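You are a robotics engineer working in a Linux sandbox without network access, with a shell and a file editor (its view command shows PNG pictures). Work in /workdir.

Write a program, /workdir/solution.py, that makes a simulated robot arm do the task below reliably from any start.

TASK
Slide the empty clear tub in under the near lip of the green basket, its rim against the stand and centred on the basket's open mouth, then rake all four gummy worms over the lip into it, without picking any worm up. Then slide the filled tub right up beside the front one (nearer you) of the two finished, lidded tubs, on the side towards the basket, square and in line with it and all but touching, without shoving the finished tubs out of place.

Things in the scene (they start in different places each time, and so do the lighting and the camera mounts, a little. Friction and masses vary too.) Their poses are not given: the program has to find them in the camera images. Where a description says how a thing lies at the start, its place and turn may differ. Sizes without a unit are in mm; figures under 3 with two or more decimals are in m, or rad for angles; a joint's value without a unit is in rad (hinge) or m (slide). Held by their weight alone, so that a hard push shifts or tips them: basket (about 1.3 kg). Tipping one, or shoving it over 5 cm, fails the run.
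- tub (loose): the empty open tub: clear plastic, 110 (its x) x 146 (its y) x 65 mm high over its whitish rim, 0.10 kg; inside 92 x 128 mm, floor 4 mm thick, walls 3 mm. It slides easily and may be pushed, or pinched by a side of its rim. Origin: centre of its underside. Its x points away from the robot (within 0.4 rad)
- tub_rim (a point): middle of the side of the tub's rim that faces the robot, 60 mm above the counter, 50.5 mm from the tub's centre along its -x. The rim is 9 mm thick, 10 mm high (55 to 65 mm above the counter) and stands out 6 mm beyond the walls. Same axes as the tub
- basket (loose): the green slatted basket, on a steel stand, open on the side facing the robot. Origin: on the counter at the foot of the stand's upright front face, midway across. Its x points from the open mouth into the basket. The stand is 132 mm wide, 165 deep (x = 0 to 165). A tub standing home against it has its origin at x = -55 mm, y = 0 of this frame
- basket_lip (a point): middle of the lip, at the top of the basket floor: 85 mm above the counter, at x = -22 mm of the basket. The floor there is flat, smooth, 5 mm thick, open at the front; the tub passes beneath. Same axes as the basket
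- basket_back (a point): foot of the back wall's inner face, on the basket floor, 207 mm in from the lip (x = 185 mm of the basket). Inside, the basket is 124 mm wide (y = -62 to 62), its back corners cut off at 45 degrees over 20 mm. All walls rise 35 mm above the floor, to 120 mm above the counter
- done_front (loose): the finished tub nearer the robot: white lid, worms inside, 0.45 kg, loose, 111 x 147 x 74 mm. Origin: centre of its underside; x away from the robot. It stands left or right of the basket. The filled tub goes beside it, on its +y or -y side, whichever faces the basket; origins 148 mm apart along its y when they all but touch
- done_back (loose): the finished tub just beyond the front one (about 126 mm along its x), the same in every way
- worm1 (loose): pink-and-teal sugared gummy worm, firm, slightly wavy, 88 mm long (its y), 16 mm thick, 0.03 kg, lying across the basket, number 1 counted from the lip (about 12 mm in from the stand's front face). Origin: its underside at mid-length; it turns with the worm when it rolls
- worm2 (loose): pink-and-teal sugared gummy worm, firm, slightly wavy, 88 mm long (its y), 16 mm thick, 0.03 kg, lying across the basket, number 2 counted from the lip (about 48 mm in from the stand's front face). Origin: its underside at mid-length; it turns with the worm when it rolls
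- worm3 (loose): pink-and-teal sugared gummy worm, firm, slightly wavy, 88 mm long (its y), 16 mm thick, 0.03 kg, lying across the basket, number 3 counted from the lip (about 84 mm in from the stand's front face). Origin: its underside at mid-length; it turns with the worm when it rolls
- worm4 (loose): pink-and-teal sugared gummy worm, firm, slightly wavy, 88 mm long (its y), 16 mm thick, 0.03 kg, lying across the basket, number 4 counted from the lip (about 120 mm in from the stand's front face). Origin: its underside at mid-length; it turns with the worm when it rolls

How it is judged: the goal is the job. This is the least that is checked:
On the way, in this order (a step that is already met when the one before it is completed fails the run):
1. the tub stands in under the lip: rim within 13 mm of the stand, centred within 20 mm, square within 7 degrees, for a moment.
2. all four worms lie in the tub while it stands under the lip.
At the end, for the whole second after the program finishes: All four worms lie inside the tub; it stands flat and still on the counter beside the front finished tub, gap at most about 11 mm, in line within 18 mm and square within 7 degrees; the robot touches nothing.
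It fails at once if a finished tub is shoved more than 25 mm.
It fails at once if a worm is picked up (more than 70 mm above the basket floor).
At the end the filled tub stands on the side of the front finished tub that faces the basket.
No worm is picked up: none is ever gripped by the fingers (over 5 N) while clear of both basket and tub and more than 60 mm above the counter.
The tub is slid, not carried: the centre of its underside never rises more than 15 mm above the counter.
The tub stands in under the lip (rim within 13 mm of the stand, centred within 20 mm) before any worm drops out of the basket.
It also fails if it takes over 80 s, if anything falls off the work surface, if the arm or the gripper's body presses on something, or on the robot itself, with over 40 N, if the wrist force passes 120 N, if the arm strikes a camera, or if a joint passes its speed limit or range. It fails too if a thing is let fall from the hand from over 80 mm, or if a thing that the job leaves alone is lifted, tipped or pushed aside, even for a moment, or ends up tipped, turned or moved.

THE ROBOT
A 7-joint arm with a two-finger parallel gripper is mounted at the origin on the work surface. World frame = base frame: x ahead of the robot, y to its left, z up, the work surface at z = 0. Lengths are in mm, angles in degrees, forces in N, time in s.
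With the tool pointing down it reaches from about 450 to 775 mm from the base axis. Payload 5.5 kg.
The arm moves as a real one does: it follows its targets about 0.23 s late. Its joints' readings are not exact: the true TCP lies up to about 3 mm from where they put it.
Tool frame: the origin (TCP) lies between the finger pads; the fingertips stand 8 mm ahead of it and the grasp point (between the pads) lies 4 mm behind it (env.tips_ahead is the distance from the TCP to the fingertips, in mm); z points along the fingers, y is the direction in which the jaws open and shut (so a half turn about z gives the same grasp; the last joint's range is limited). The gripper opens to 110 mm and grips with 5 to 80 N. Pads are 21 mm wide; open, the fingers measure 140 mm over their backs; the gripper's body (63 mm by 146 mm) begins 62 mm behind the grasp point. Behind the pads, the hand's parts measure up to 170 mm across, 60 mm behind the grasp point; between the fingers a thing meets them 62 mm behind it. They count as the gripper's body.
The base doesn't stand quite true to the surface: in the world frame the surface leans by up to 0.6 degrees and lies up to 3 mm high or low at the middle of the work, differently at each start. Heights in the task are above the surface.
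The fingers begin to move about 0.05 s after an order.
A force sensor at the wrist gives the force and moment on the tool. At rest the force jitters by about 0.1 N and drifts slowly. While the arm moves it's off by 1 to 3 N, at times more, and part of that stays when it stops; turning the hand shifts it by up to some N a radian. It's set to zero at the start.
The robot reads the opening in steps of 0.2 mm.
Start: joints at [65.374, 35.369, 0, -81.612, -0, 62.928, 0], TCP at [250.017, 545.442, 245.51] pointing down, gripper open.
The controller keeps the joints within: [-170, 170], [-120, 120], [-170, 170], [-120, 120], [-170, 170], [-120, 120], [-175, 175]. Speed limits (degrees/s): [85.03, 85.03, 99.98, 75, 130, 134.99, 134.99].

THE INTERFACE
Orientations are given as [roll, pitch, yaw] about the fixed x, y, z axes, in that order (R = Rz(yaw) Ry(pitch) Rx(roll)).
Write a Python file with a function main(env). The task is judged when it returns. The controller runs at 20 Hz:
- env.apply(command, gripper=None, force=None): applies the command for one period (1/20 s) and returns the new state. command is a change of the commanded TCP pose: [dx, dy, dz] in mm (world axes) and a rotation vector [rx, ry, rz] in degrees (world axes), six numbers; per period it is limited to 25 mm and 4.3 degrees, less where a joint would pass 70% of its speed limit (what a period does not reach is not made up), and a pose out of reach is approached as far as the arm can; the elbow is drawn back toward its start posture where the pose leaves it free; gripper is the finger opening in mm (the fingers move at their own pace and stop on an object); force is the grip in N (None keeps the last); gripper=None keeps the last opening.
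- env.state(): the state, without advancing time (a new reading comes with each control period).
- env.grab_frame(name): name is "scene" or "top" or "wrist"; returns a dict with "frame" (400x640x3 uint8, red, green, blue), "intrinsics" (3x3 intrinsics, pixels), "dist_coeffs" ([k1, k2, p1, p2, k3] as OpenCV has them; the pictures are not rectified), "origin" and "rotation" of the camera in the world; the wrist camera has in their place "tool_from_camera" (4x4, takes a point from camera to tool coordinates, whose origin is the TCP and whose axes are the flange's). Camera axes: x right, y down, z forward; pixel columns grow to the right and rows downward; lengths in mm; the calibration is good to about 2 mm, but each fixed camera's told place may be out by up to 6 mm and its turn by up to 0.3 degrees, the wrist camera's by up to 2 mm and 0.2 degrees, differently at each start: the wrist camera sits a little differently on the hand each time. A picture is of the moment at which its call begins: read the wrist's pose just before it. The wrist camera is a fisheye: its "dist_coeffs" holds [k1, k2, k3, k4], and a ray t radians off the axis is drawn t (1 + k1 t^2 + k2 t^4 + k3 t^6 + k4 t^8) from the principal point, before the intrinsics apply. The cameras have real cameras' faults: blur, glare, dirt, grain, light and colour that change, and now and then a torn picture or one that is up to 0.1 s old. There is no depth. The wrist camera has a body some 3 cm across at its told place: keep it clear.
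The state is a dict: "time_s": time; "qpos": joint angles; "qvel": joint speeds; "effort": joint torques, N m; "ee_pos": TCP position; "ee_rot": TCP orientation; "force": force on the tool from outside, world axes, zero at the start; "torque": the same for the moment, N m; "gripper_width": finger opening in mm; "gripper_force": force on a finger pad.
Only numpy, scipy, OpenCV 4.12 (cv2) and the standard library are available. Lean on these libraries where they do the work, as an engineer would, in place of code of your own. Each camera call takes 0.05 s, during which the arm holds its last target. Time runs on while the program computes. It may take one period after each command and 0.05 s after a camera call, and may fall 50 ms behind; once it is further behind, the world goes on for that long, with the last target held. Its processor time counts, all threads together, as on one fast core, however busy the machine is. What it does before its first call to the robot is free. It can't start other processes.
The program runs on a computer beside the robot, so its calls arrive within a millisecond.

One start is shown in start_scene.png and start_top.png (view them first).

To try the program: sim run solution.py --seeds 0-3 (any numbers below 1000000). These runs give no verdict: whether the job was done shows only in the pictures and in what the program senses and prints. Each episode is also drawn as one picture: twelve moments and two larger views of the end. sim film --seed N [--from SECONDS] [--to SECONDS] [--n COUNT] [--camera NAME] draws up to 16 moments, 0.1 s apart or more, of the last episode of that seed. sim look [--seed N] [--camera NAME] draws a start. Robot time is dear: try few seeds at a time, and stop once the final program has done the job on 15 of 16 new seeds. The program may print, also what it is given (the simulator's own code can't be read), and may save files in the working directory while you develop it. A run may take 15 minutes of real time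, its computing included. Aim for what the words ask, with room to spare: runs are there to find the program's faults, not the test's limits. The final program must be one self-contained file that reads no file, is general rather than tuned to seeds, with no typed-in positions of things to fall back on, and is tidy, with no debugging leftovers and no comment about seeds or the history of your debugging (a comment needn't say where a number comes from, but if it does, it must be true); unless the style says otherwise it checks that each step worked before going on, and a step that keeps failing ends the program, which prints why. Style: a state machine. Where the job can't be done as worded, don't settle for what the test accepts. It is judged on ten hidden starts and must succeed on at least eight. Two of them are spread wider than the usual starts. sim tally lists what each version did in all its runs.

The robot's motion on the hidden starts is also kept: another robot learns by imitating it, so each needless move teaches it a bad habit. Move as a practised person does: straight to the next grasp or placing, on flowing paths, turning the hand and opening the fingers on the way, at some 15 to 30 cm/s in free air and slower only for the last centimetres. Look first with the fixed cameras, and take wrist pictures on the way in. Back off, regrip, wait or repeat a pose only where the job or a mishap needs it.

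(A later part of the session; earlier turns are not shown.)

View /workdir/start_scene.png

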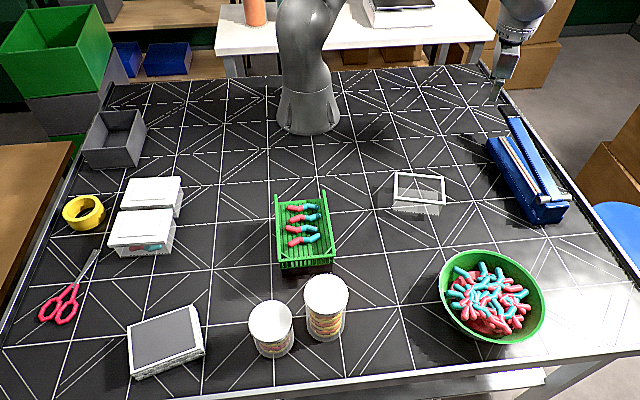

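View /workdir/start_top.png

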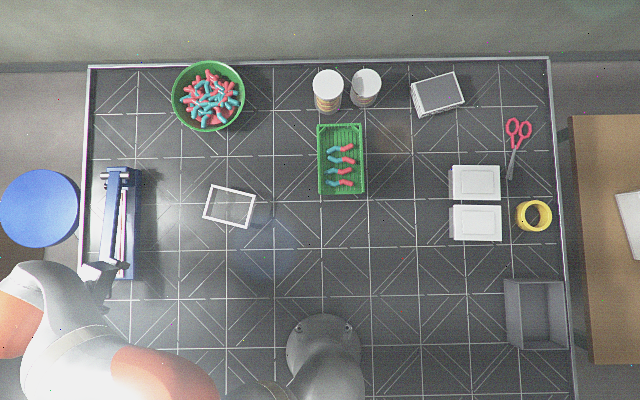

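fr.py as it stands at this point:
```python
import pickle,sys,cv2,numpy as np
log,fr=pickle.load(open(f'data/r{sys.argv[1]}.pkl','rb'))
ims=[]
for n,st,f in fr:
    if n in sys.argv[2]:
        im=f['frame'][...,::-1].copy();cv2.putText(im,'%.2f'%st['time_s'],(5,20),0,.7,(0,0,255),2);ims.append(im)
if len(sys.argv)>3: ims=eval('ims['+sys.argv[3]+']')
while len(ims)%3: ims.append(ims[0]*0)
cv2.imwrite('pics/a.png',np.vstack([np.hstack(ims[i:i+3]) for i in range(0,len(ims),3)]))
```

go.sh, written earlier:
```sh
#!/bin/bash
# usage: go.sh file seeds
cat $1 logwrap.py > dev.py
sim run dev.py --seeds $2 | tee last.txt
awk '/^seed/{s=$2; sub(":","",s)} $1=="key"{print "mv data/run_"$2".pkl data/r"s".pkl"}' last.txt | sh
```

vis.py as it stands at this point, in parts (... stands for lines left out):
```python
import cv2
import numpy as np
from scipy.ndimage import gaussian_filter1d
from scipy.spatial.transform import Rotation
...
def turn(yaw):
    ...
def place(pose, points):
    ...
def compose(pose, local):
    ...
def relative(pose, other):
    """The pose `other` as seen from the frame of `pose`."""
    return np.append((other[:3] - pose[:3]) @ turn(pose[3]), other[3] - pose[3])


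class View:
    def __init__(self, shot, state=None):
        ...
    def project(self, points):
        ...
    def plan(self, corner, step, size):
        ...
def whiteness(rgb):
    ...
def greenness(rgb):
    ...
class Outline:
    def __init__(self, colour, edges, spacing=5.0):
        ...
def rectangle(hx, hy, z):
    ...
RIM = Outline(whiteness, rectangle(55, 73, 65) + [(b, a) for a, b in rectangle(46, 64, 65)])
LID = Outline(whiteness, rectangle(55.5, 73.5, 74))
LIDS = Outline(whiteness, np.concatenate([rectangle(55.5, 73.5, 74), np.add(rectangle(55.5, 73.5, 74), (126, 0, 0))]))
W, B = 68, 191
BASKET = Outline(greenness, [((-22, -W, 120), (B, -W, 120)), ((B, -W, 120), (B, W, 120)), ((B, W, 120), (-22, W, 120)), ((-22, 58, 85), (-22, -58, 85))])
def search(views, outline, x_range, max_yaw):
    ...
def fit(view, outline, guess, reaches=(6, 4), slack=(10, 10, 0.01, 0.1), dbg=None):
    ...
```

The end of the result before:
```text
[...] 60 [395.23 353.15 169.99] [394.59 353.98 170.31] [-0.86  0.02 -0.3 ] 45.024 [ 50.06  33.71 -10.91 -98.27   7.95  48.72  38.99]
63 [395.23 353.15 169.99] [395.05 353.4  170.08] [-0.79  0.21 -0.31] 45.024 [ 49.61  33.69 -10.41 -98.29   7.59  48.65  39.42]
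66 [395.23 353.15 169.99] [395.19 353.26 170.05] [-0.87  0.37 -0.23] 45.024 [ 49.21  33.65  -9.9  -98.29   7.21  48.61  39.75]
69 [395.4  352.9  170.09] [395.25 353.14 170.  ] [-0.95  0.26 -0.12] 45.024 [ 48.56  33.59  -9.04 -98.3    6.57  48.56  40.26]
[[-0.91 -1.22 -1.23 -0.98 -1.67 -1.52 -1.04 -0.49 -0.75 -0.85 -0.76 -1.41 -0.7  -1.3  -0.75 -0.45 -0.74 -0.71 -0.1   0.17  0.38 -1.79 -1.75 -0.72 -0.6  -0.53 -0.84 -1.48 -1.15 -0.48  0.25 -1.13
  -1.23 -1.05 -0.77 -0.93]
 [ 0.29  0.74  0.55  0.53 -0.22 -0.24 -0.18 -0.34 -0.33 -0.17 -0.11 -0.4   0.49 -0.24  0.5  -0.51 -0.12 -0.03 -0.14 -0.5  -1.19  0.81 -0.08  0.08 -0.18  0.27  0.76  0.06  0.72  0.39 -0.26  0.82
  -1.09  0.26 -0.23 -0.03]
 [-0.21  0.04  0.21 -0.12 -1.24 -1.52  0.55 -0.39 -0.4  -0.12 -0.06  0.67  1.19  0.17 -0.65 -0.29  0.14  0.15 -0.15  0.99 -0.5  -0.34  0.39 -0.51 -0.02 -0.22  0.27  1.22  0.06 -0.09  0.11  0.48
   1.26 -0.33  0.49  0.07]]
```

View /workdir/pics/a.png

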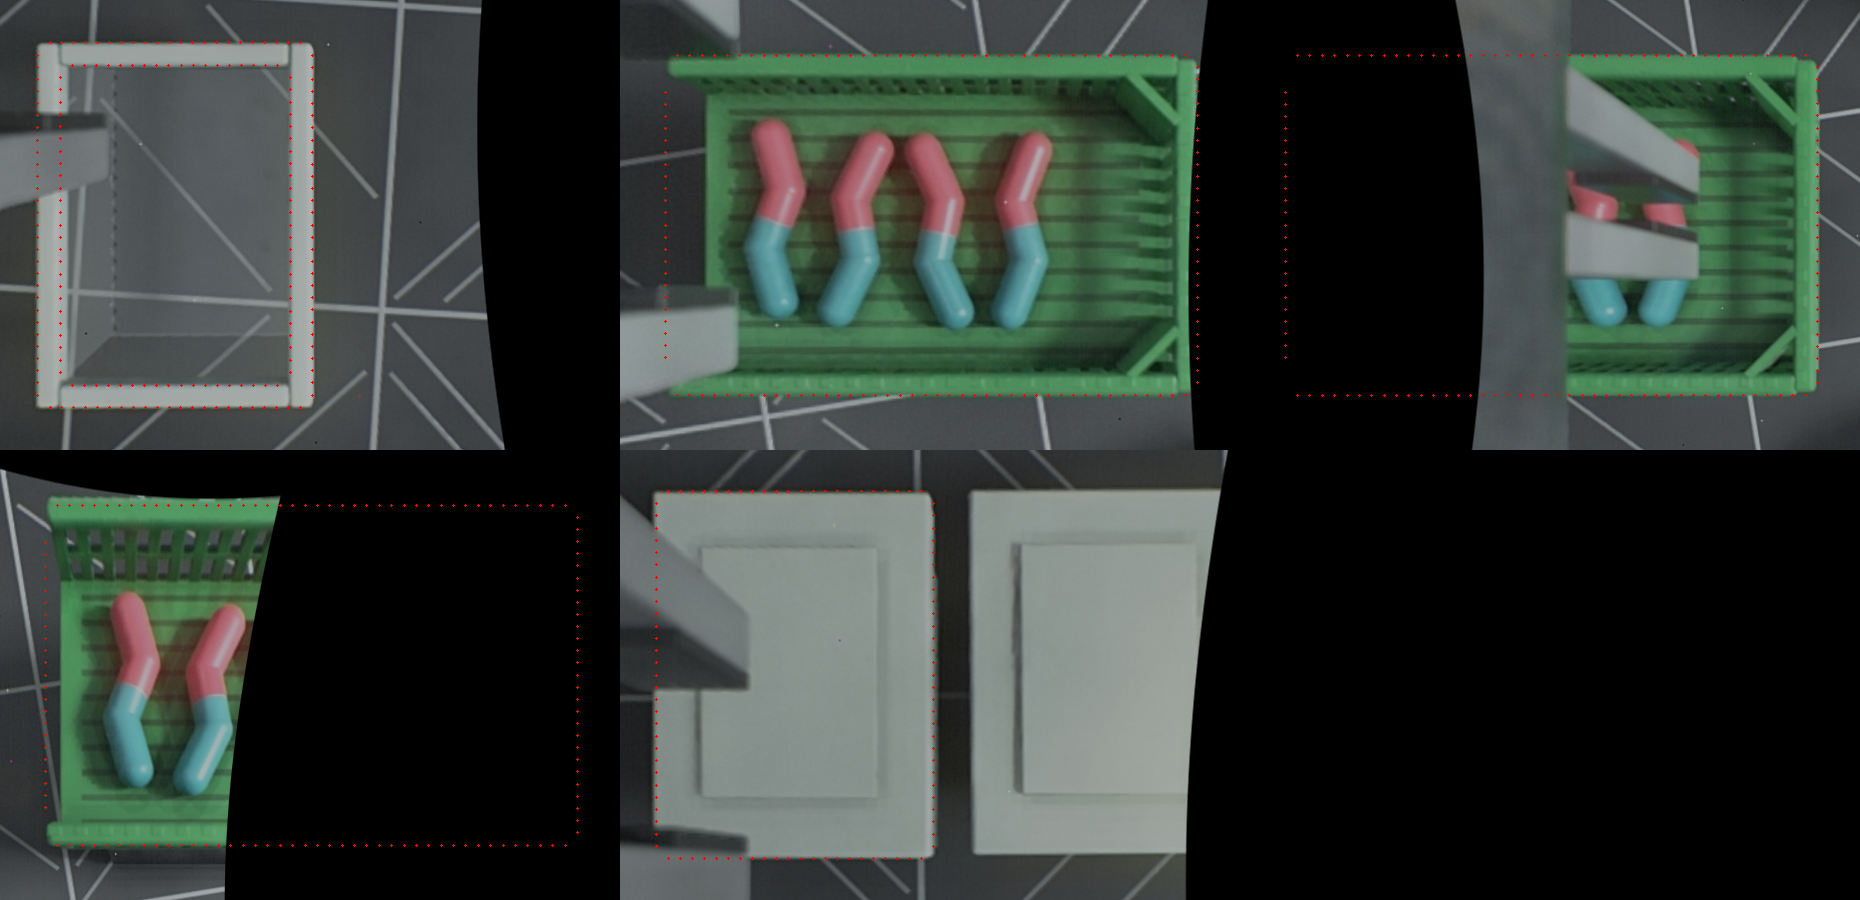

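```bash
cd /workdir; cat > solution.py <<'E'
"""Slide the tub under the basket's lip, rake the worms into it and park it by the finished tubs.

The job is a state machine (class Job):
    SURVEY -> PINCH_EMPTY -> DOCK -> RAKE -> INSPECT -> PINCH_FULL -> PARK -> LEAVE -> DONE
Lengths are in mm, angles in radians. A thing's pose is (x, y, z, yaw). The hand's pose has a fifth
figure, its lean about the jaw axis; at yaw 0 and lean 0 it points down with its jaws along y.
"""
from collections import Counter, deque
from enum import Enum, auto

import cv2
import numpy as np
from scipy.ndimage import gaussian_filter1d
from scipy.spatial.transform import Rotation

cv2.setNumThreads(1)

# The things, each in its own frame.
TUB_X, TUB_Y = 55.0, 73.0           # half sizes over the rim
RIM_WIDTH, RIM_LOW, RIM_TOP = 9.0, 55.0, 65.0
LID_X, LID_Y, LID_TOP, LID_PITCH = 55.5, 73.5, 73.0, 126.0
STAND_Y, STAND_DEPTH = 66.0, 165.0
LIP_X, FLOOR_Z, WALL_TOP = -22.0, 85.0, 120.0
INNER_BACK, INNER_Y = 185.0, 62.0
OUTER_BACK, OUTER_Y = 192.5, 69.3
WORM_RADIUS = 8.0

# The robot.
PERIOD = 0.05
SHOULDER = np.array([0.0, 0.0, 360.0])
WRIST_TO_TCP = 275.5
MIN_WRIST_REACH = 432.0             # from the shoulder; keeps the elbow 3 degrees off its limit
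BODY_X, BODY_Y = 31.5, 73.0         # half sizes of the gripper's body
FINGER_THICKNESS = 15.0
POSE_METRIC = np.array([1, 1, 1, 220, 300])     # mm of path that a unit of each figure counts for

# The way the job is done.
FREE_SPEED, SLIDE_SPEED, RAKE_SPEED, CREEP_SPEED = 270.0, 190.0, 100.0, 30.0
ACCELERATION = 650.0
OPENING, NARROW_OPENING, GRIP_FORCE = 36.0, 10.0, 30.0
PINCH_X, PINCH_Z = -20.0, 59.0      # on a short side of the rim, so far back that the body clears the basket
MAX_LEAN_AT_BASKET = np.radians(12)
PRESS_FORCE, TOUCH_FORCE = 2.5, 3.5
RAKE_START, RAKE_CLEARANCE = 163.0, 3.0
LANE_X = -TUB_X - 20.0              # where the tub passes in front of the stand
PARK_GAP = 2.5
MAX_BASKET_NUDGE = 38.0
MAX_TRIES = 3


class Failure(Exception):
    """The job cannot go on."""


# ---------------------------------------------------------------- geometry

def turn(yaw):
    c, s = np.cos(yaw), np.sin(yaw)
    return np.array([[c, -s, 0], [s, c, 0], [0, 0, 1]])


def place(pose, points):
    """World coordinates of points given in the frame of `pose`."""
    return np.asarray(points, float) @ turn(pose[3]).T + pose[:3]


def compose(pose, local):
    """World pose of a pose given in the frame of `pose`."""
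    return np.append(place(pose, local[:3]), pose[3] + local[3])


def relative(pose, other):
    """The pose `other` as seen from the frame of `pose`."""
    return np.append((other[:3] - pose[:3]) @ turn(pose[3]), other[3] - pose[3])


def corners(x_low, x_high, half_y, z=0.0):
    return np.array([(x_high, -half_y, z), (x_high, half_y, z), (x_low, half_y, z), (x_low, -half_y, z)])


def overlap(first, second):
    """Corners (x, y) of the area common to two convex footprints; empty if there is none."""
    area, common = cv2.intersectConvexConvex(np.float32(first[:, :2]), np.float32(second[:, :2]))
    return common.reshape(-1, 2) if area > 0 else np.empty((0, 2))


TUB_FOOTPRINT = corners(-TUB_X, TUB_X, TUB_Y)


def stand_intrusion(tub, basket, margin=0.0):
    """How far the tub would have to go back along its x to be `margin` clear of the stand."""
    stand = place(relative(tub, basket), corners(-margin, STAND_DEPTH, STAND_Y + margin))
    return TUB_X - overlap(TUB_FOOTPRINT, stand)[:, 0].min(initial=TUB_X)


# ---------------------------------------------------------------- vision

class View:
    """A picture together with the camera that took it."""

    def __init__(self, shot, state):
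        self.image = shot["frame"]
        self.K = np.array(shot["intrinsics"], float)
        self.D = np.array(shot["dist_coeffs"], float)
        if "tool_from_camera" in shot:
            mount = np.array(shot["tool_from_camera"])
            tool = Rotation.from_euler("xyz", state["ee_rot"], degrees=True).as_matrix()
            self.lens = cv2.fisheye
            self.R = tool @ mount[:3, :3]
            self.origin = tool @ mount[:3, 3] + state["ee_pos"]
        else:
            self.lens = cv2
            self.R = Rotation.from_euler("xyz", shot["rotation"], degrees=True).as_matrix()
            self.origin = np.array(shot["origin"], float)

    def project(self, points):
        rays = ((points - self.origin) @ self.R).reshape(-1, 1, 3)
        pixels = self.lens.projectPoints(rays, np.zeros(3), np.zeros(3), self.K, self.D)[0]
        return pixels.reshape(points.shape[:-1] + (2,))

    def plan(self, corner, step, size):
        """True-to-scale picture of the level plane through the pose `corner`; columns run along its x."""
        axes = turn(corner[3]) * step
        plane = self.R.T @ np.column_stack([axes[:, 0], axes[:, 1], corner[:3] - self.origin])
        maps = self.lens.initUndistortRectifyMap(self.K, self.D, np.linalg.inv(plane), np.eye(3), size, cv2.CV_32FC1)
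        return cv2.remap(self.image, *maps, cv2.INTER_LINEAR).astype(np.float32)


def whiteness(rgb):
    return rgb.mean(axis=-1)


def greenness(rgb):
    return rgb[..., 1] - (rgb[..., 0] + rgb[..., 2]) / 2


class Outline:
    """Points along a thing's upper edges. The thing, richer in `colour`, lies to the left of each edge.

    Below each edge is an upright face `depth` high, whose foot is the outline where the face is in sight.
    """

    def __init__(self, colour, edges, depth):
        self.colour, self.depth = colour, depth
        points, inward = [], []
        for a, b in np.array(edges, float):
            length = np.linalg.norm(b - a)
            along = (b - a) / length
            for distance in np.linspace(5, length - 5, int(length / 5)):
                points.append(a + distance * along)
                inward.append([-along[1], along[0], 0])
        self.points, self.inward = np.array(points), np.array(inward)
        self.top = self.points[:, 2].max()


def ring(points):
    return list(zip(points, np.roll(points, -1, axis=0)))


LID_CORNERS = corners(-LID_X, LID_X, LID_Y, LID_TOP)
LID = Outline(whiteness, ring(LID_CORNERS), LID_TOP - RIM_LOW)
LID_PAIR = Outline(whiteness, ring(LID_CORNERS) + ring(LID_CORNERS + (LID_PITCH, 0, 0)), LID_TOP - RIM_LOW)
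RIM = Outline(whiteness, ring(corners(-TUB_X, TUB_X, TUB_Y, RIM_TOP))
              + ring(corners(RIM_WIDTH - TUB_X, TUB_X - RIM_WIDTH, TUB_Y - RIM_WIDTH, RIM_TOP)[::-1]),
              RIM_TOP - RIM_LOW)
BASKET = Outline(greenness, [edge for edge in ring(corners(LIP_X, OUTER_BACK, OUTER_Y, WALL_TOP))
                             if max(edge[0][0], edge[1][0]) > LIP_X]
                 + [((LIP_X, INNER_Y - 4, FLOOR_Z), (LIP_X, 4 - INNER_Y, FLOOR_Z))], 5.0)


def search(views, outline, max_x, max_yaw):
    """Match an outline over the arm's work area. Returns a score (0 to 1) and a rough pose per view."""
    step, min_x, max_y = 4.0, 260.0, 600.0
    half = int(np.linalg.norm(outline.points[:, :2], axis=1).max() / step) + 2
    corner = np.array([min_x - half * step, -max_y - half * step, outline.top, 0])
    size = (int((max_x - min_x) / step) + 2 * half, int(2 * max_y / step) + 2 * half)
    fields = []
    for view in views:
        plan = cv2.GaussianBlur(outline.colour(view.plan(corner, step, size)), (0, 0), 0.7)
        slope = np.dstack([cv2.Sobel(plan, -1, 1, 0), cv2.Sobel(plan, -1, 0, 1)]) / 8
        fields.append(slope / (np.linalg.norm(slope, axis=2, keepdims=True) + 6))
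    level = outline.points[:, 2] == outline.top
    best_score, best_poses = -1.0, None
    for yaw in np.arange(-max_yaw, max_yaw + 0.01, 0.05):
        cells = np.rint(outline.points[level] @ turn(yaw).T / step).astype(int) + half
        template = np.zeros((2 * half + 1, 2 * half + 1, 2), np.float32)
        np.add.at(template, (cells[:, 1], cells[:, 0]), (outline.inward[level] @ turn(yaw).T)[:, :2] / level.sum())
        matches = [cv2.matchTemplate(field, template, cv2.TM_CCORR) for field in fields]
        # The cameras' calibrations disagree a little, so each may have its peak two cells away.
        joint = np.mean([cv2.dilate(match, np.ones((5, 5))) for match in matches], axis=0)
        _, score, _, (u, v) = cv2.minMaxLoc(joint)
        if score > best_score:
            near = cv2.rectangle(np.zeros(joint.shape, np.uint8), (u - 2, v - 2), (u + 2, v + 2), 1, -1)
            peaks = [cv2.minMaxLoc(match, near)[3] for match in matches]
            best_score = score
            best_poses = [np.array([min_x + step * p[0], -max_y + step * p[1], 0, yaw]) for p in peaks]
    return best_score, best_poses


def fit(view, outline, guess, reach=8, height_slack=0.01):
    """Draw an outline onto the picture's edges, looked for within `reach` mm of the guess.

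    Returns the pose and the share of the outline that lies on an edge.
    """
    pose = guess.copy()
    prior = np.diag(1 / np.square([reach, reach, height_slack, reach / 150]))
    last_pixel = np.array(view.image.shape[1::-1]) - 1
    for span in (reach, 5, 3):
        points = place(pose, outline.points)
        inward = outline.inward @ turn(pose[3]).T
        points[:, 2] -= outline.depth * ((inward * (points - view.origin)).sum(axis=1) > 0)
        offsets = np.arange(-span - 3, span + 3.1, 0.5)
        start, end = view.project(np.array([points + inward * offsets[0], points + inward * offsets[-1]]))
        scan = np.linspace(start, end, len(offsets), axis=1).astype(np.float32)
        profile = outline.colour(cv2.remap(view.image, scan, None, cv2.INTER_LINEAR).astype(np.float32))
        slope = gaussian_filter1d(profile, 2, axis=1, order=1) * (abs(offsets) <= span)
        found, strength = offsets[slope.argmax(axis=1)], slope.max(axis=1)
        in_picture = ((scan > 0) & (scan < last_pixel)).all(axis=(1, 2))
        trust = in_picture * (abs(found) < span) * strength ** 2 / (strength ** 2 + 0.5)

        rays = points - view.origin
        J = np.column_stack([inward[:, :2], -(inward * rays).sum(axis=1) / rays[:, 2],
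                             np.cross(points - pose[:3], inward)[:, 2]])
        change = np.zeros(4)
        for scale in np.geomspace(span, 1.2, 6):
            weight = trust / (1 + ((found - J @ change) / scale) ** 2) ** 2 / 2
            change = np.linalg.solve(J.T * weight @ J + prior, J.T * weight @ found + prior @ (guess - pose))
        pose += change
    return pose, np.mean(trust * (abs(found - J @ change) < 2))


def worm_points(view, pose, x_low, x_high, half_y, z):
    """Worm-coloured points (x, y), one per 4 square mm, in a level rectangle in the frame of `pose`."""
    step = 2.0
    size = (int((x_high - x_low) / step), int(2 * half_y / step))
    red, green, blue = cv2.split(cv2.blur(view.plan(compose(pose, (x_low, -half_y, z, 0)), step, size), (3, 3)))
    pink = (red - green > 30) & (red - blue > 15)
    teal = (blue - red > 35) & (abs(green - blue) < 0.5 * (blue - red))
    mask = cv2.morphologyEx(np.uint8(pink | teal), cv2.MORPH_OPEN, np.ones((4, 4)), borderValue=0)
    return np.argwhere(mask)[:, ::-1] * step + (x_low, -half_y)


# ---------------------------------------------------------------- motion

def lean_needed(hand):
    """The least outward lean of the wrist with which the elbow can fold enough to reach this pose."""
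    leans = np.linspace(0, 0.7, 36)
    wrists = place(hand, WRIST_TO_TCP * np.column_stack([np.sin(leans), 0 * leans, np.cos(leans)]))
    return np.interp(MIN_WRIST_REACH, np.linalg.norm(wrists - SHOULDER, axis=1), leans)


def orientation(hand):
    return Rotation.from_euler("ZY", [hand[3], np.pi + hand[4]])


def trajectory(waypoints, speed, blend, creep):
    """Hand poses, one per period, from rest to rest; corners rounded over `blend` mm, the last `creep` mm slow."""
    nodes = np.array(waypoints) * POSE_METRIC
    nodes = nodes[np.append(np.linalg.norm(np.diff(nodes, axis=0), axis=1) > 0.2, True)]
    if len(nodes) < 2:
        return nodes / POSE_METRIC
    legs = np.diff(nodes, axis=0)
    shares = np.full(len(legs), 0.5)
    shares[[0, -1]] = 0.7
    cuts = legs * np.minimum(shares, blend / np.linalg.norm(legs, axis=1))[:, None]
    t = np.linspace(0, 1, 100)[:-1, None]
    arcs = [node - (1 - t) ** 2 * before + t ** 2 * after for node, before, after in zip(nodes[1:], cuts, cuts[1:])]
    curve = np.vstack([nodes[0], *arcs, nodes[-1]])

    travelled = np.append(0, np.cumsum(np.linalg.norm(np.diff(curve, axis=0), axis=1)))
    s, ds = np.linspace(0, travelled[-1], int(travelled[-1] / 2) + 5, retstep=True)
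    curve = np.column_stack([np.interp(s, travelled, axis) for axis in curve.T])
    bend = np.linalg.norm(np.gradient(np.gradient(curve, ds, axis=0), ds, axis=0), axis=1)
    limit = np.minimum(np.where(s > s[-1] - creep, CREEP_SPEED, speed), np.sqrt(ACCELERATION / (bend + 1e-9)))
    limit[[0, -1]] = 0
    pace = np.sqrt((limit ** 2 + 2 * ACCELERATION * abs(s[:, None] - s)).min(axis=1))
    times = np.append(0, np.cumsum(2 * ds / (pace[1:] + pace[:-1])))
    ticks = np.linspace(0, times[-1], int(times[-1] / PERIOD) + 2)[1:]
    return np.column_stack([np.interp(ticks, times, axis) for axis in curve.T]) / POSE_METRIC


class Arm:
    """Moves the hand in terms of hand poses and keeps track of the commanded one."""

    def __init__(self, env):
        self.env = env
        self.target = self.pose()
        self.force_zero = np.zeros(3)

    def pose(self):
        state = self.env.state()
        tool = Rotation.from_euler("xyz", state["ee_rot"], degrees=True).as_matrix()
        return np.array([*state["ee_pos"], np.arctan2(-tool[0, 1], tool[1, 1]), np.arcsin(tool[2, 0])])

    def force(self):
        return self.env.state()["force"] - self.force_zero

    def tare(self):
        self.force_zero = np.array(self.env.state()["force"])

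    def look(self, camera):
        state = self.env.state()
        return View(self.env.grab_frame(camera), state)

    def step(self, hand, opening=None):
        hand = np.append(hand[:4], max(hand[4], lean_needed(hand)))
        spin = (orientation(hand) * orientation(self.target).inv()).as_rotvec(degrees=True)
        self.env.apply([*(hand - self.target)[:3], *spin], opening, GRIP_FORCE)
        self.target = hand

    def path(self, waypoints, speed, blend=60.0, creep=0.0):
        return trajectory([self.target, *waypoints], speed, blend, creep)

    def settle(self, tolerance=0.7):
        """Let the arm catch up; if it stays short of the target, take its pose as the target."""
        for _ in range(14):
            if np.linalg.norm((self.pose() - self.target) * POSE_METRIC) < tolerance:
                return
            self.step(self.target)
        if np.linalg.norm((self.pose() - self.target) * POSE_METRIC) > 3:
            self.target = self.pose()

    def set_jaws(self, opening):
        """Move the fingers until they arrive or stop on something; returns their opening."""
        widths = []
        while len(widths) < 20:
            self.step(self.target, opening)
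            widths.append(self.env.state()["gripper_width"])
            if abs(widths[-1] - opening) < 3 or (len(widths) > 3 and abs(widths[-1] - widths[-2]) < 0.3):
                break
        return widths[-1]

    def slide(self, waypoints, creep, stop_along=None):
        """Move the pinched tub, pressing it lightly on the counter, which is not quite level.

        With `stop_along`, a direction, the final creep ends as soon as something resists that way.
        """
        start, rise = self.target, 0.0
        path = self.path([np.r_[point[:2], start[2], point[3:]] for point in waypoints], SLIDE_SPEED, creep=creep)
        drag = deque(maxlen=8)
        for hand in [*path, *[path[-1]] * 4]:
            bound = 1.0 + 0.013 * np.linalg.norm((hand - start)[:2])
            rise = np.clip(rise + np.clip(0.03 * (self.force()[2] - PRESS_FORCE), -0.3, 0.3), -bound, bound)
            self.step(hand + (0, 0, rise, 0, 0))
            if np.linalg.norm(self.force()[:2]) > 30:
                raise Failure("the tub has run into something")
            if stop_along is not None:
                drag.append(-self.force() @ stop_along)
                if np.linalg.norm((self.pose() - path[-1])[:2]) < creep and drag[-1] > np.median(drag) + TOUCH_FORCE:
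                    self.step(np.append(self.pose()[:2], self.target[2:]))
                    break
        self.settle()


# ---------------------------------------------------------------- the job

class State(Enum):
    SURVEY = auto()
    PINCH_EMPTY = auto()
    DOCK = auto()
    RAKE = auto()
    INSPECT = auto()
    PINCH_FULL = auto()
    PARK = auto()
    LEAVE = auto()
    DONE = auto()


class Job:
    """One method per state: it does its step, checks it and returns the next state."""

    FIXED_CAMERAS = ("top", "scene")
    CAMERA_WEIGHTS = np.array([2.0, 1.0])

    def __init__(self, env):
        self.arm = Arm(env)
        self.tips_ahead = env.tips_ahead
        self.tries = Counter()
        self.tub = self.basket = self.finished = None   # best known poses
        self.surveyed = {}      # outline -> its pose at the start according to each fixed camera
        self.side = None        # +1 if the basket is on the finished tub's +y side, else -1
        self.grip = None        # the hand's pose in the tub's frame
        self.lean = 0.0
        self.stroke = (RAKE_START, 0.0, OPENING)        # the next rake stroke's x, y and finger opening

    def run(self):
        steps = {State.SURVEY: self.survey, State.PINCH_EMPTY: self.pinch_empty, State.DOCK: self.dock,
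                 State.RAKE: self.rake, State.INSPECT: self.inspect, State.PINCH_FULL: self.pinch_full,
                 State.PARK: self.park, State.LEAVE: self.leave}
        state = State.SURVEY
        try:
            while state is not State.DONE:
                print(f"{self.arm.env.state()['time_s']:.2f} {state.name}")  #DBG
                state = steps[state]()
            print("Done: the filled tub stands beside the front finished tub.")
        except Failure as reason:
            print(f"Stopped in {state.name}: {reason}.")
            self.withdraw()

    def retry(self, state, reason):
        self.tries[state] += 1
        if self.tries[state] >= MAX_TRIES:
            raise Failure(f"{reason} after {MAX_TRIES} tries")
        print(f"{state.name} again: {reason}.")
        return state

    # ---- states

    def survey(self):
        """Find the tub, the basket and the front finished tub with the fixed cameras."""
        views = [self.arm.look(camera) for camera in self.FIXED_CAMERAS]
        found = []
        for name, pattern, outline, max_x, max_yaw in (("tub", RIM, RIM, 700, 0.6),
                                                       ("basket", BASKET, BASKET, 700, 0.4),
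                                                       ("finished tubs", LID_PAIR, LID, 640, 0.3)):
            score, guesses = search(views, pattern, max_x, max_yaw)
            poses, shares = zip(*(fit(view, outline, guess) for view, guess in zip(views, guesses)))
            print(name, round(score, 2), np.round(np.array(poses) * [1, 1, 1, 57.3], 1).tolist(), np.round(shares, 2))  #DBG
            if score < 0.5 or max(shares) < 0.45 or abs(poses[0][3] - poses[1][3]) > 0.06:
                return self.retry(State.SURVEY, f"no clear sight of the {name}")
            self.surveyed[outline] = poses
            found.append(np.average(poses, axis=0, weights=self.CAMERA_WEIGHTS * np.square(shares)))
        self.tub, self.basket, self.finished = found
        self.side = np.sign(relative(self.finished, self.basket)[1])
        return State.PINCH_EMPTY

    def pinch_empty(self):
        """Pinch the short side that will lead, or the other one if the basket is in the hand's way."""
        leading = -np.sign(relative(self.basket, self.tub)[1])
        self.choose_grip(leading, self.dock_route())
        body = place(self.hand_at(self.tub), corners(-BODY_X, BODY_X + 25, BODY_Y + 10))
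        if len(overlap(body, place(self.basket, corners(LIP_X, OUTER_BACK, OUTER_Y)))):
            self.choose_grip(-leading, self.dock_route())

        above = self.hand_at(self.tub, 150)
        waypoints = [above, self.hand_at(self.tub)]
        midway = (self.arm.target + above) / 2
        radius = np.linalg.norm(midway[:2])
        if radius < MIN_WRIST_REACH and np.linalg.norm((above - midway)[:2]) > 150:
            midway[:2] *= (MIN_WRIST_REACH + 30) / radius       # swing round the base
            waypoints.insert(0, midway)
        seen = self.approach(self.arm.path(waypoints, FREE_SPEED, blend=150, creep=5), RIM, self.tub, 195, OPENING)

        # The fixed cameras' error is much the same for all three things.
        error = np.append((seen - self.tub)[:3], 0)
        self.tub, self.basket, self.finished = seen, self.basket + error, self.finished + error
        if not self.close_on_rim():
            self.withdraw()
            self.retry(State.PINCH_EMPTY, "the fingers missed the rim")
            return State.SURVEY
        return State.DOCK

    def dock(self):
        """Slide the tub in until its rim meets the stand."""
        route = self.dock_route()
        self.slide_tub(route[-1:] if self.tries[State.DOCK] else route, 12, stop_along=turn(self.basket[3])[:, 0])
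        basket, share = fit(self.arm.look("wrist"), BASKET, np.r_[self.basket[:2], self.tub[2], self.basket[3]])
        print('dock', np.round(relative(self.basket, self.tub) * [1, 1, 1, 57.3], 1), np.round(relative(basket, self.tub) * [1, 1, 1, 57.3], 1), round(share, 2))  #DBG
        if share > 0.08:
            self.basket = basket
        x, y, _, yaw = relative(self.basket, self.tub)
        if x < -TUB_X - 5 or abs(y) > 7 or abs(yaw) > np.radians(4):
            return self.retry(State.DOCK, f"the tub is {-TUB_X - x:.0f} mm from the stand, {abs(y):.0f} mm off centre "
                                          f"and {abs(np.degrees(yaw)):.0f} degrees askew")
        self.arm.set_jaws(OPENING)
        return State.RAKE

    def rake(self):
        """Set the fingers down behind the worms and draw them over the lip, ending above the next pinch."""
        x, y, opening = self.stroke
        low = FLOOR_Z + self.tips_ahead + RAKE_CLEARANCE
        high = WALL_TOP + self.tips_ahead + 40
        lift = np.r_[self.arm.target[:2], self.basket[2] + high, self.arm.target[3:]]
        path = self.arm.path([lift, self.over_basket(x, y, high), self.over_basket(x, y, low)],
                             SLIDE_SPEED, blend=45, creep=6)
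        self.basket = self.approach(path, BASKET, self.basket, 70, opening)

        self.choose_grip(self.side, self.park_route())
        rise = 0.0
        for hand in self.arm.path([self.over_basket(LIP_X - 22, y, low), self.hand_at(self.tub, 66)],
                                  RAKE_SPEED, blend=20):
            rise += np.clip(0.05 * (self.arm.force()[2] - TOUCH_FORCE), 0, 0.5)     # ease off if the tips scrape
            self.arm.step(hand + (0, 0, rise, 0, 0))
        self.arm.settle(3.0)
        return State.INSPECT

    def inspect(self):
        """See that the basket is empty and the worms are in the tub."""
        scene, wrist = self.arm.look("scene"), self.arm.look("wrist")
        basket, share = fit(scene, BASKET, self.surveyed[BASKET][1], reach=10)
        if share < 0.25:
            return self.retry(State.INSPECT, "no clear sight of the basket")
        left = np.vstack([worm_points(view, pose, LIP_X, INNER_BACK, INNER_Y, FLOOR_Z + WORM_RADIUS)
                          for view, pose in ((scene, basket), (wrist, self.basket))])
        tub, share = fit(wrist, RIM, self.tub, reach=10)
        print('inspect', len(left), np.round(relative(self.tub, tub) * [1, 1, 1, 57.3], 1), round(share, 2), len(worm_points(wrist, self.tub, -TUB_X, TUB_X, TUB_Y, 2 * WORM_RADIUS)))  #DBG
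        if share > 0.25:
            self.tub = tub
        if len(left) > 40:
            opening = OPENING if np.ptp(left[:, 1]) > 60 else NARROW_OPENING
            x = min(left[:, 0].max() + 25, RAKE_START)
            room = INNER_Y - opening / 2 - FINGER_THICKNESS - (15 if x > 145 else 5)    # the back corners are cut off
            self.stroke = (x, np.clip(left[:, 1].mean(), -room, room), opening)
            return self.retry(State.RAKE, "a worm is still in the basket")
        if len(worm_points(wrist, self.tub, -TUB_X, TUB_X, TUB_Y, 2 * WORM_RADIUS)) < 40:
            return self.retry(State.INSPECT, "no worms are to be seen in the tub")
        return State.PINCH_FULL

    def pinch_full(self):
        """Pinch the short side that will face away from the finished tub."""
        for hand in self.arm.path([self.hand_at(self.tub, 30), self.hand_at(self.tub)], SLIDE_SPEED, creep=5):
            self.arm.step(hand, OPENING)
            if self.arm.force()[2] > 3 * TOUCH_FORCE:
                break
        else:
            self.arm.settle(1.5)
            if self.close_on_rim():
                return State.PARK
        self.withdraw()
        self.retry(State.PINCH_FULL, "the fingers missed the rim")
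        return State.INSPECT

    def park(self):
        """Slide the tub up beside the front finished tub."""
        route = self.park_route()
        nudge = stand_intrusion(route[-1], self.basket)
        if nudge > 0:
            print(f"The basket's stand is in the tub's place: easing it back by {nudge:.0f} mm.")
        self.slide_tub(route[-1:] if self.tries[State.PARK] else route, 8 + nudge)
        self.basket = compose(self.basket, (nudge, 0, 0, 0))

        offset = self.measure_parked()
        if offset is None:
            return self.retry(State.PARK, "no clear sight of the two tubs")
        gap = self.side * offset[1] - TUB_Y - LID_Y
        if gap > 5 or abs(offset[0]) > 8 or abs(offset[3]) > np.radians(3):
            self.finished = compose(self.tub, relative(offset, np.zeros(4)))
            return self.retry(State.PARK, f"the tub is {gap:.0f} mm from the finished one, {abs(offset[0]):.0f} mm "
                                          f"out of line and {abs(np.degrees(offset[3])):.0f} degrees askew")
        return State.LEAVE

    def leave(self):
        self.withdraw()
        return State.DONE

    # ---- routes

    def dock_route(self):
        """Tub poses from where it stands to just beyond touching the stand."""
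        entry, home = (compose(self.basket, (x, 0, 0, 0)) for x in (LANE_X - 5, 3 - TUB_X))
        return [*self.round_stand(self.tub, entry, OUTER_Y + TUB_Y + BODY_Y), entry, home]

    def park_route(self):
        """Tub poses from under the lip to the place beside the finished tub."""
        goal = compose(self.finished, (0, self.side * (TUB_Y + LID_Y + PARK_GAP), 0, 0))
        blocked = stand_intrusion(goal, self.basket)
        goal = compose(goal, (-max(min(blocked, 3), blocked - MAX_BASKET_NUDGE), 0, 0, 0))
        entry = compose(goal, (0, self.side * 25, 0, 0))
        if stand_intrusion(entry, self.basket, 8) > 0:      # no room to come in from the side: come from the front
            entry = compose(goal, (-stand_intrusion(entry, self.basket, 8) - 15, self.side * 4, 0, 0))
        out = compose(self.basket, (LANE_X, 0, 0, 0))
        out[:2] += 0.15 * (entry - out)[:2] * (np.linalg.norm((entry - out)[:2]) < 0)
        return [out, *self.round_stand(entry, out, STAND_Y + TUB_Y + 15), entry, goal]

    def round_stand(self, aside, in_front, berth):
        """The tub pose, if one is needed, that takes it round the stand's corner between two poses."""
        if not any(stand_intrusion(pose, self.basket, 8) > 0 for pose in np.linspace(aside, in_front, 30)):
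            return []
        return [compose(self.basket, (LANE_X - 5, np.clip(relative(self.basket, aside)[1], -berth, berth), 0, 0))]

    # ---- shared moves and measurements

    def choose_grip(self, side, route):
        """Plan a pinch on the tub's +y or -y side, leaning enough to reach all along the route."""
        self.grip = np.array([PINCH_X, side * (TUB_Y - RIM_WIDTH / 2), PINCH_Z, 0])
        poses = np.vstack([np.linspace(a, b, 6) for a, b in zip([self.tub, *route], route)])
        self.lean = min(max(lean_needed(compose(pose, self.grip)) for pose in poses), MAX_LEAN_AT_BASKET)

    def hand_at(self, tub, above=0.0):
        return np.append(compose(tub, self.grip + (0, 0, above, 0)), self.lean)

    def over_basket(self, x, y, z):
        return np.append(compose(self.basket, (x, y, z, 0)), 0.0)

    def approach(self, path, outline, guess, sight, opening):
        """Follow a path down to a thing, bending it to suit wrist pictures taken from `sight` mm before its end.

        Returns the thing's pose. The median of the pictures rules out a stale or torn one.
        """
        end = relative(guess, path[-1])
        pose, sightings, pictures, shift = guess, [], 0, np.zeros(5)
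        wanted = shift
        for i, hand in enumerate(path):
            shift = shift + (wanted - shift) / min(3, len(path) - i)
            self.arm.step(hand + shift, opening)
            if self.arm.force()[2] > 3 * TOUCH_FORCE:
                self.arm.step(self.arm.pose() + (0, 0, RAKE_CLEARANCE, 0, 0))
                break
            if pictures < 3 and i % 2 == 0 and np.linalg.norm((self.arm.pose() - path[-1])[:3]) < sight:
                pictures += 1
                seen, share = fit(self.arm.look("wrist"), outline, guess, reach=14, height_slack=5.0)
                print('  sight', len(path) - i, np.round(self.arm.pose()[:3] - path[-1][:3]), np.round((seen - guess) * [1, 1, 1, 57.3], 1), round(share, 2))  #DBG
                if share > 0.3 and abs(seen[2] - guess[2]) < 10:
                    sightings.append(seen)
                    pose = np.median(sightings if len(sightings) == 3 else [guess, *sightings], axis=0)
                    wanted = np.append(compose(pose, end) - path[-1][:4], 0)
        self.arm.settle(1.5)
        return pose

    def close_on_rim(self):
        """Shut the jaws, which centres and squares the rim between them; tells whether they hold it."""
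        self.arm.tare()
        width = self.arm.set_jaws(0.0)
        grip = relative(self.tub, self.arm.pose())
        print('width', width, np.round(grip, 2), np.round(self.arm.force(), 1), 'lean', np.degrees(self.lean).round(1))  #DBG
        if abs(width - RIM_WIDTH) > 3 or abs(grip[2] - PINCH_Z) > 5:
            return False
        self.grip[[0, 2]] = grip[[0, 2]]
        return True

    def slide_tub(self, route, creep, stop_along=None):
        self.arm.slide([self.hand_at(pose) for pose in route], creep, stop_along)
        if abs(self.arm.env.state()["gripper_width"] - RIM_WIDTH) > 3:
            raise Failure("the rim has slipped out of the fingers")
        self.tub = compose(self.arm.pose(), relative(self.grip, np.zeros(4)))

    def measure_parked(self):
        """The tub's pose in the finished tub's frame, from the fixed cameras that see both; None if neither does."""
        expected = relative(self.finished, self.tub) * (1, 1, 0, 1)
        offsets, weights = [], []
        for camera, surveyed in zip(self.FIXED_CAMERAS, self.surveyed[LID]):
            view = self.arm.look(camera)
            lid, lid_share = fit(view, LID, surveyed)
            tub, tub_share = fit(view, RIM, compose(lid, expected))
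            print('park', camera, np.round(expected * [1, 1, 1, 57.3], 1), np.round(relative(lid, tub) * [1, 1, 1, 57.3], 1), np.round([lid_share, tub_share], 2), 'lid moved', np.round(lid - surveyed, 1)[:2])  #DBG
            if min(lid_share, tub_share) > 0.3:
                offsets.append(relative(lid, tub))
                weights.append((lid_share * tub_share) ** 2)
        return np.average(offsets, axis=0, weights=weights) if offsets else None

    def withdraw(self):
        """Let go and lift the fingers clear of the tub and the basket."""
        here = self.arm.pose()
        clear = WALL_TOP + self.tips_ahead + 20
        if here[2] < clear:
            self.arm.set_jaws(OPENING)
            for hand in self.arm.path([np.r_[here[:2], clear, here[3:]]], SLIDE_SPEED):
                self.arm.step(hand)
            self.arm.settle(3.0)


def main(env):
    Job(env).run()
E
./go.sh solution.py 1; python3 fr.py 1 wrist,scene,top 2:
cat > fl.py <<'E'
import pickle,sys,numpy as np,cv2
S=sys.argv[1:];im=np.full((330*len(S),1800,3),255,'u1')
for j,s in enumerate(S):
    log,_=pickle.load(open(f'data/r{s}.pkl','rb'));g=lambda k:np.array([l[1][k] for l in log])
    t=g('time_s');F=g('force');p=g('ee_pos');v=np.linalg.norm(np.gradient(p,t,axis=0),axis=1);y0=330*j+200
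    for k in range(-10,21,5): cv2.line(im,(0,y0-k*9),(1800,y0-k*9),(220,)*3 if k else (150,)*3)
    for k in range(25): cv2.putText(im,str(k),(k*75,y0+120),0,.45,(0,0,0))
    for y,c in((F[:,0],(0,0,255)),(F[:,1],(0,160,0)),(F[:,2],(255,0,0)),(v/20,(0,0,0)),(np.clip(p[:,2]-59,-10,10),(200,0,200))):
        cv2.polylines(im,[np.int32(np.c_[t*75,y0-y*9])],False,c,1,cv2.LINE_AA)
    cv2.putText(im,f'seed {s} q4 {g("qpos")[:,3].min():.1f}',(5,y0-180),0,.6,(0,0,0))
cv2.imwrite('pics/f.png',im)
E
python3 fl.py 1
```

View /workdir/pics/a.png

View /workdir/pics/f.png

```text
seed 1: ran (19.96 s, 0.46 s of it while the program computed)
  peaks (forces smoothed over 0.04 s; joint_speed as a share of its limit): {'wrist_N': 15.22, 'joint_speed': 0.52}
  printed:
    0.00 SURVEY
    tub 0.84 [[391.3, 428.1, 0.0, -3.9], [398.6, 416.4, 0.0, -3.2]] [0.93 0.72]
    basket 0.79 [[523.6, 70.6, -0.0, 9.3], [533.0, 61.3, -0.0, 9.2]] [0.89 0.74]
    finished tubs 0.86 [[442.0, -292.0, 0.0, 0.6], [454.2, -299.9, -0.0, 0.7]] [0.94 0.57]
    0.56 PINCH_EMPTY
      sight 24 [-49.  78. 164.] [ 1.1 -6.2  5.9 -1.1] 0.8
      sight 22 [-37.  60. 159.] [ 2.1 -5.8  6.6 -0.9] 0.74
      sight 20 [-28.  43. 152.] [ 1.9 -4.5  2.2 -0.7] 0.72
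    width 8.736 [-19.99 -68.48  59.28   0.  ] [-2.2 -1.6 10.4] lean 0.6
    3.51 DOCK
    dock [-52.6   0.   -0.3  -0. ] [-56.4  -0.7   0.   -0.3] 0.21
    6.91 RAKE
      sight 12 [-14.  -7.  59.] [-0.6  1.  -7.   0.3] 0.47
      sight 10 [-5. -2. 43.] [ 1.3  1.9 -6.8  0.1] 0.4
      sight 8 [-2. -0. 26.] [ 2.7  1.8 -6.8  0.2] 0.36
    13.31 INSPECT
    inspect 0 [ 1.7  3.  -0.   0.5] 0.49 69
    13.41 PINCH_FULL
    width 8.736 [-20.    68.5   59.28  -0.  ] [-2.4 -1.1 12.3] lean 1.5
    14.71 PARK
    park top [  0.  149.7   0.   -0. ] [  1.9 150.7  -0.   -2.5] [0.8  0.17] lid moved [ 0.1 -0.5]
    park scene [  0.  149.7   0.   -0. ] [  0.9 152.3  -0.   -0.9] [0.49 0.83] lid moved [-2.6 -0.7]
    PARK again: the tub is 6 mm from the finished one, 1 mm out of line and 1 degrees askew.
    16.81 PARK
    park top [ 3.000e-01  1.493e+02 -0.000e+00 -1.000e-01] [  2.  148.1  -0.   -2.5] [0.79 0.15] lid moved [ 0.1 -0.4]
    park scene [ 3.000e-01  1.493e+02 -0.000e+00 -1.000e-01] [ -3.9 149.2  -0.    2.1] [0.64 0.9 ] lid moved [-3.5 -0.1]
    17.46 LEAVE
    Done: the filled tub stands beside the front finished tub.
    key 82910
seed 1 drawn, picture: /workdir/pics/film_18_1.png
1 run
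```

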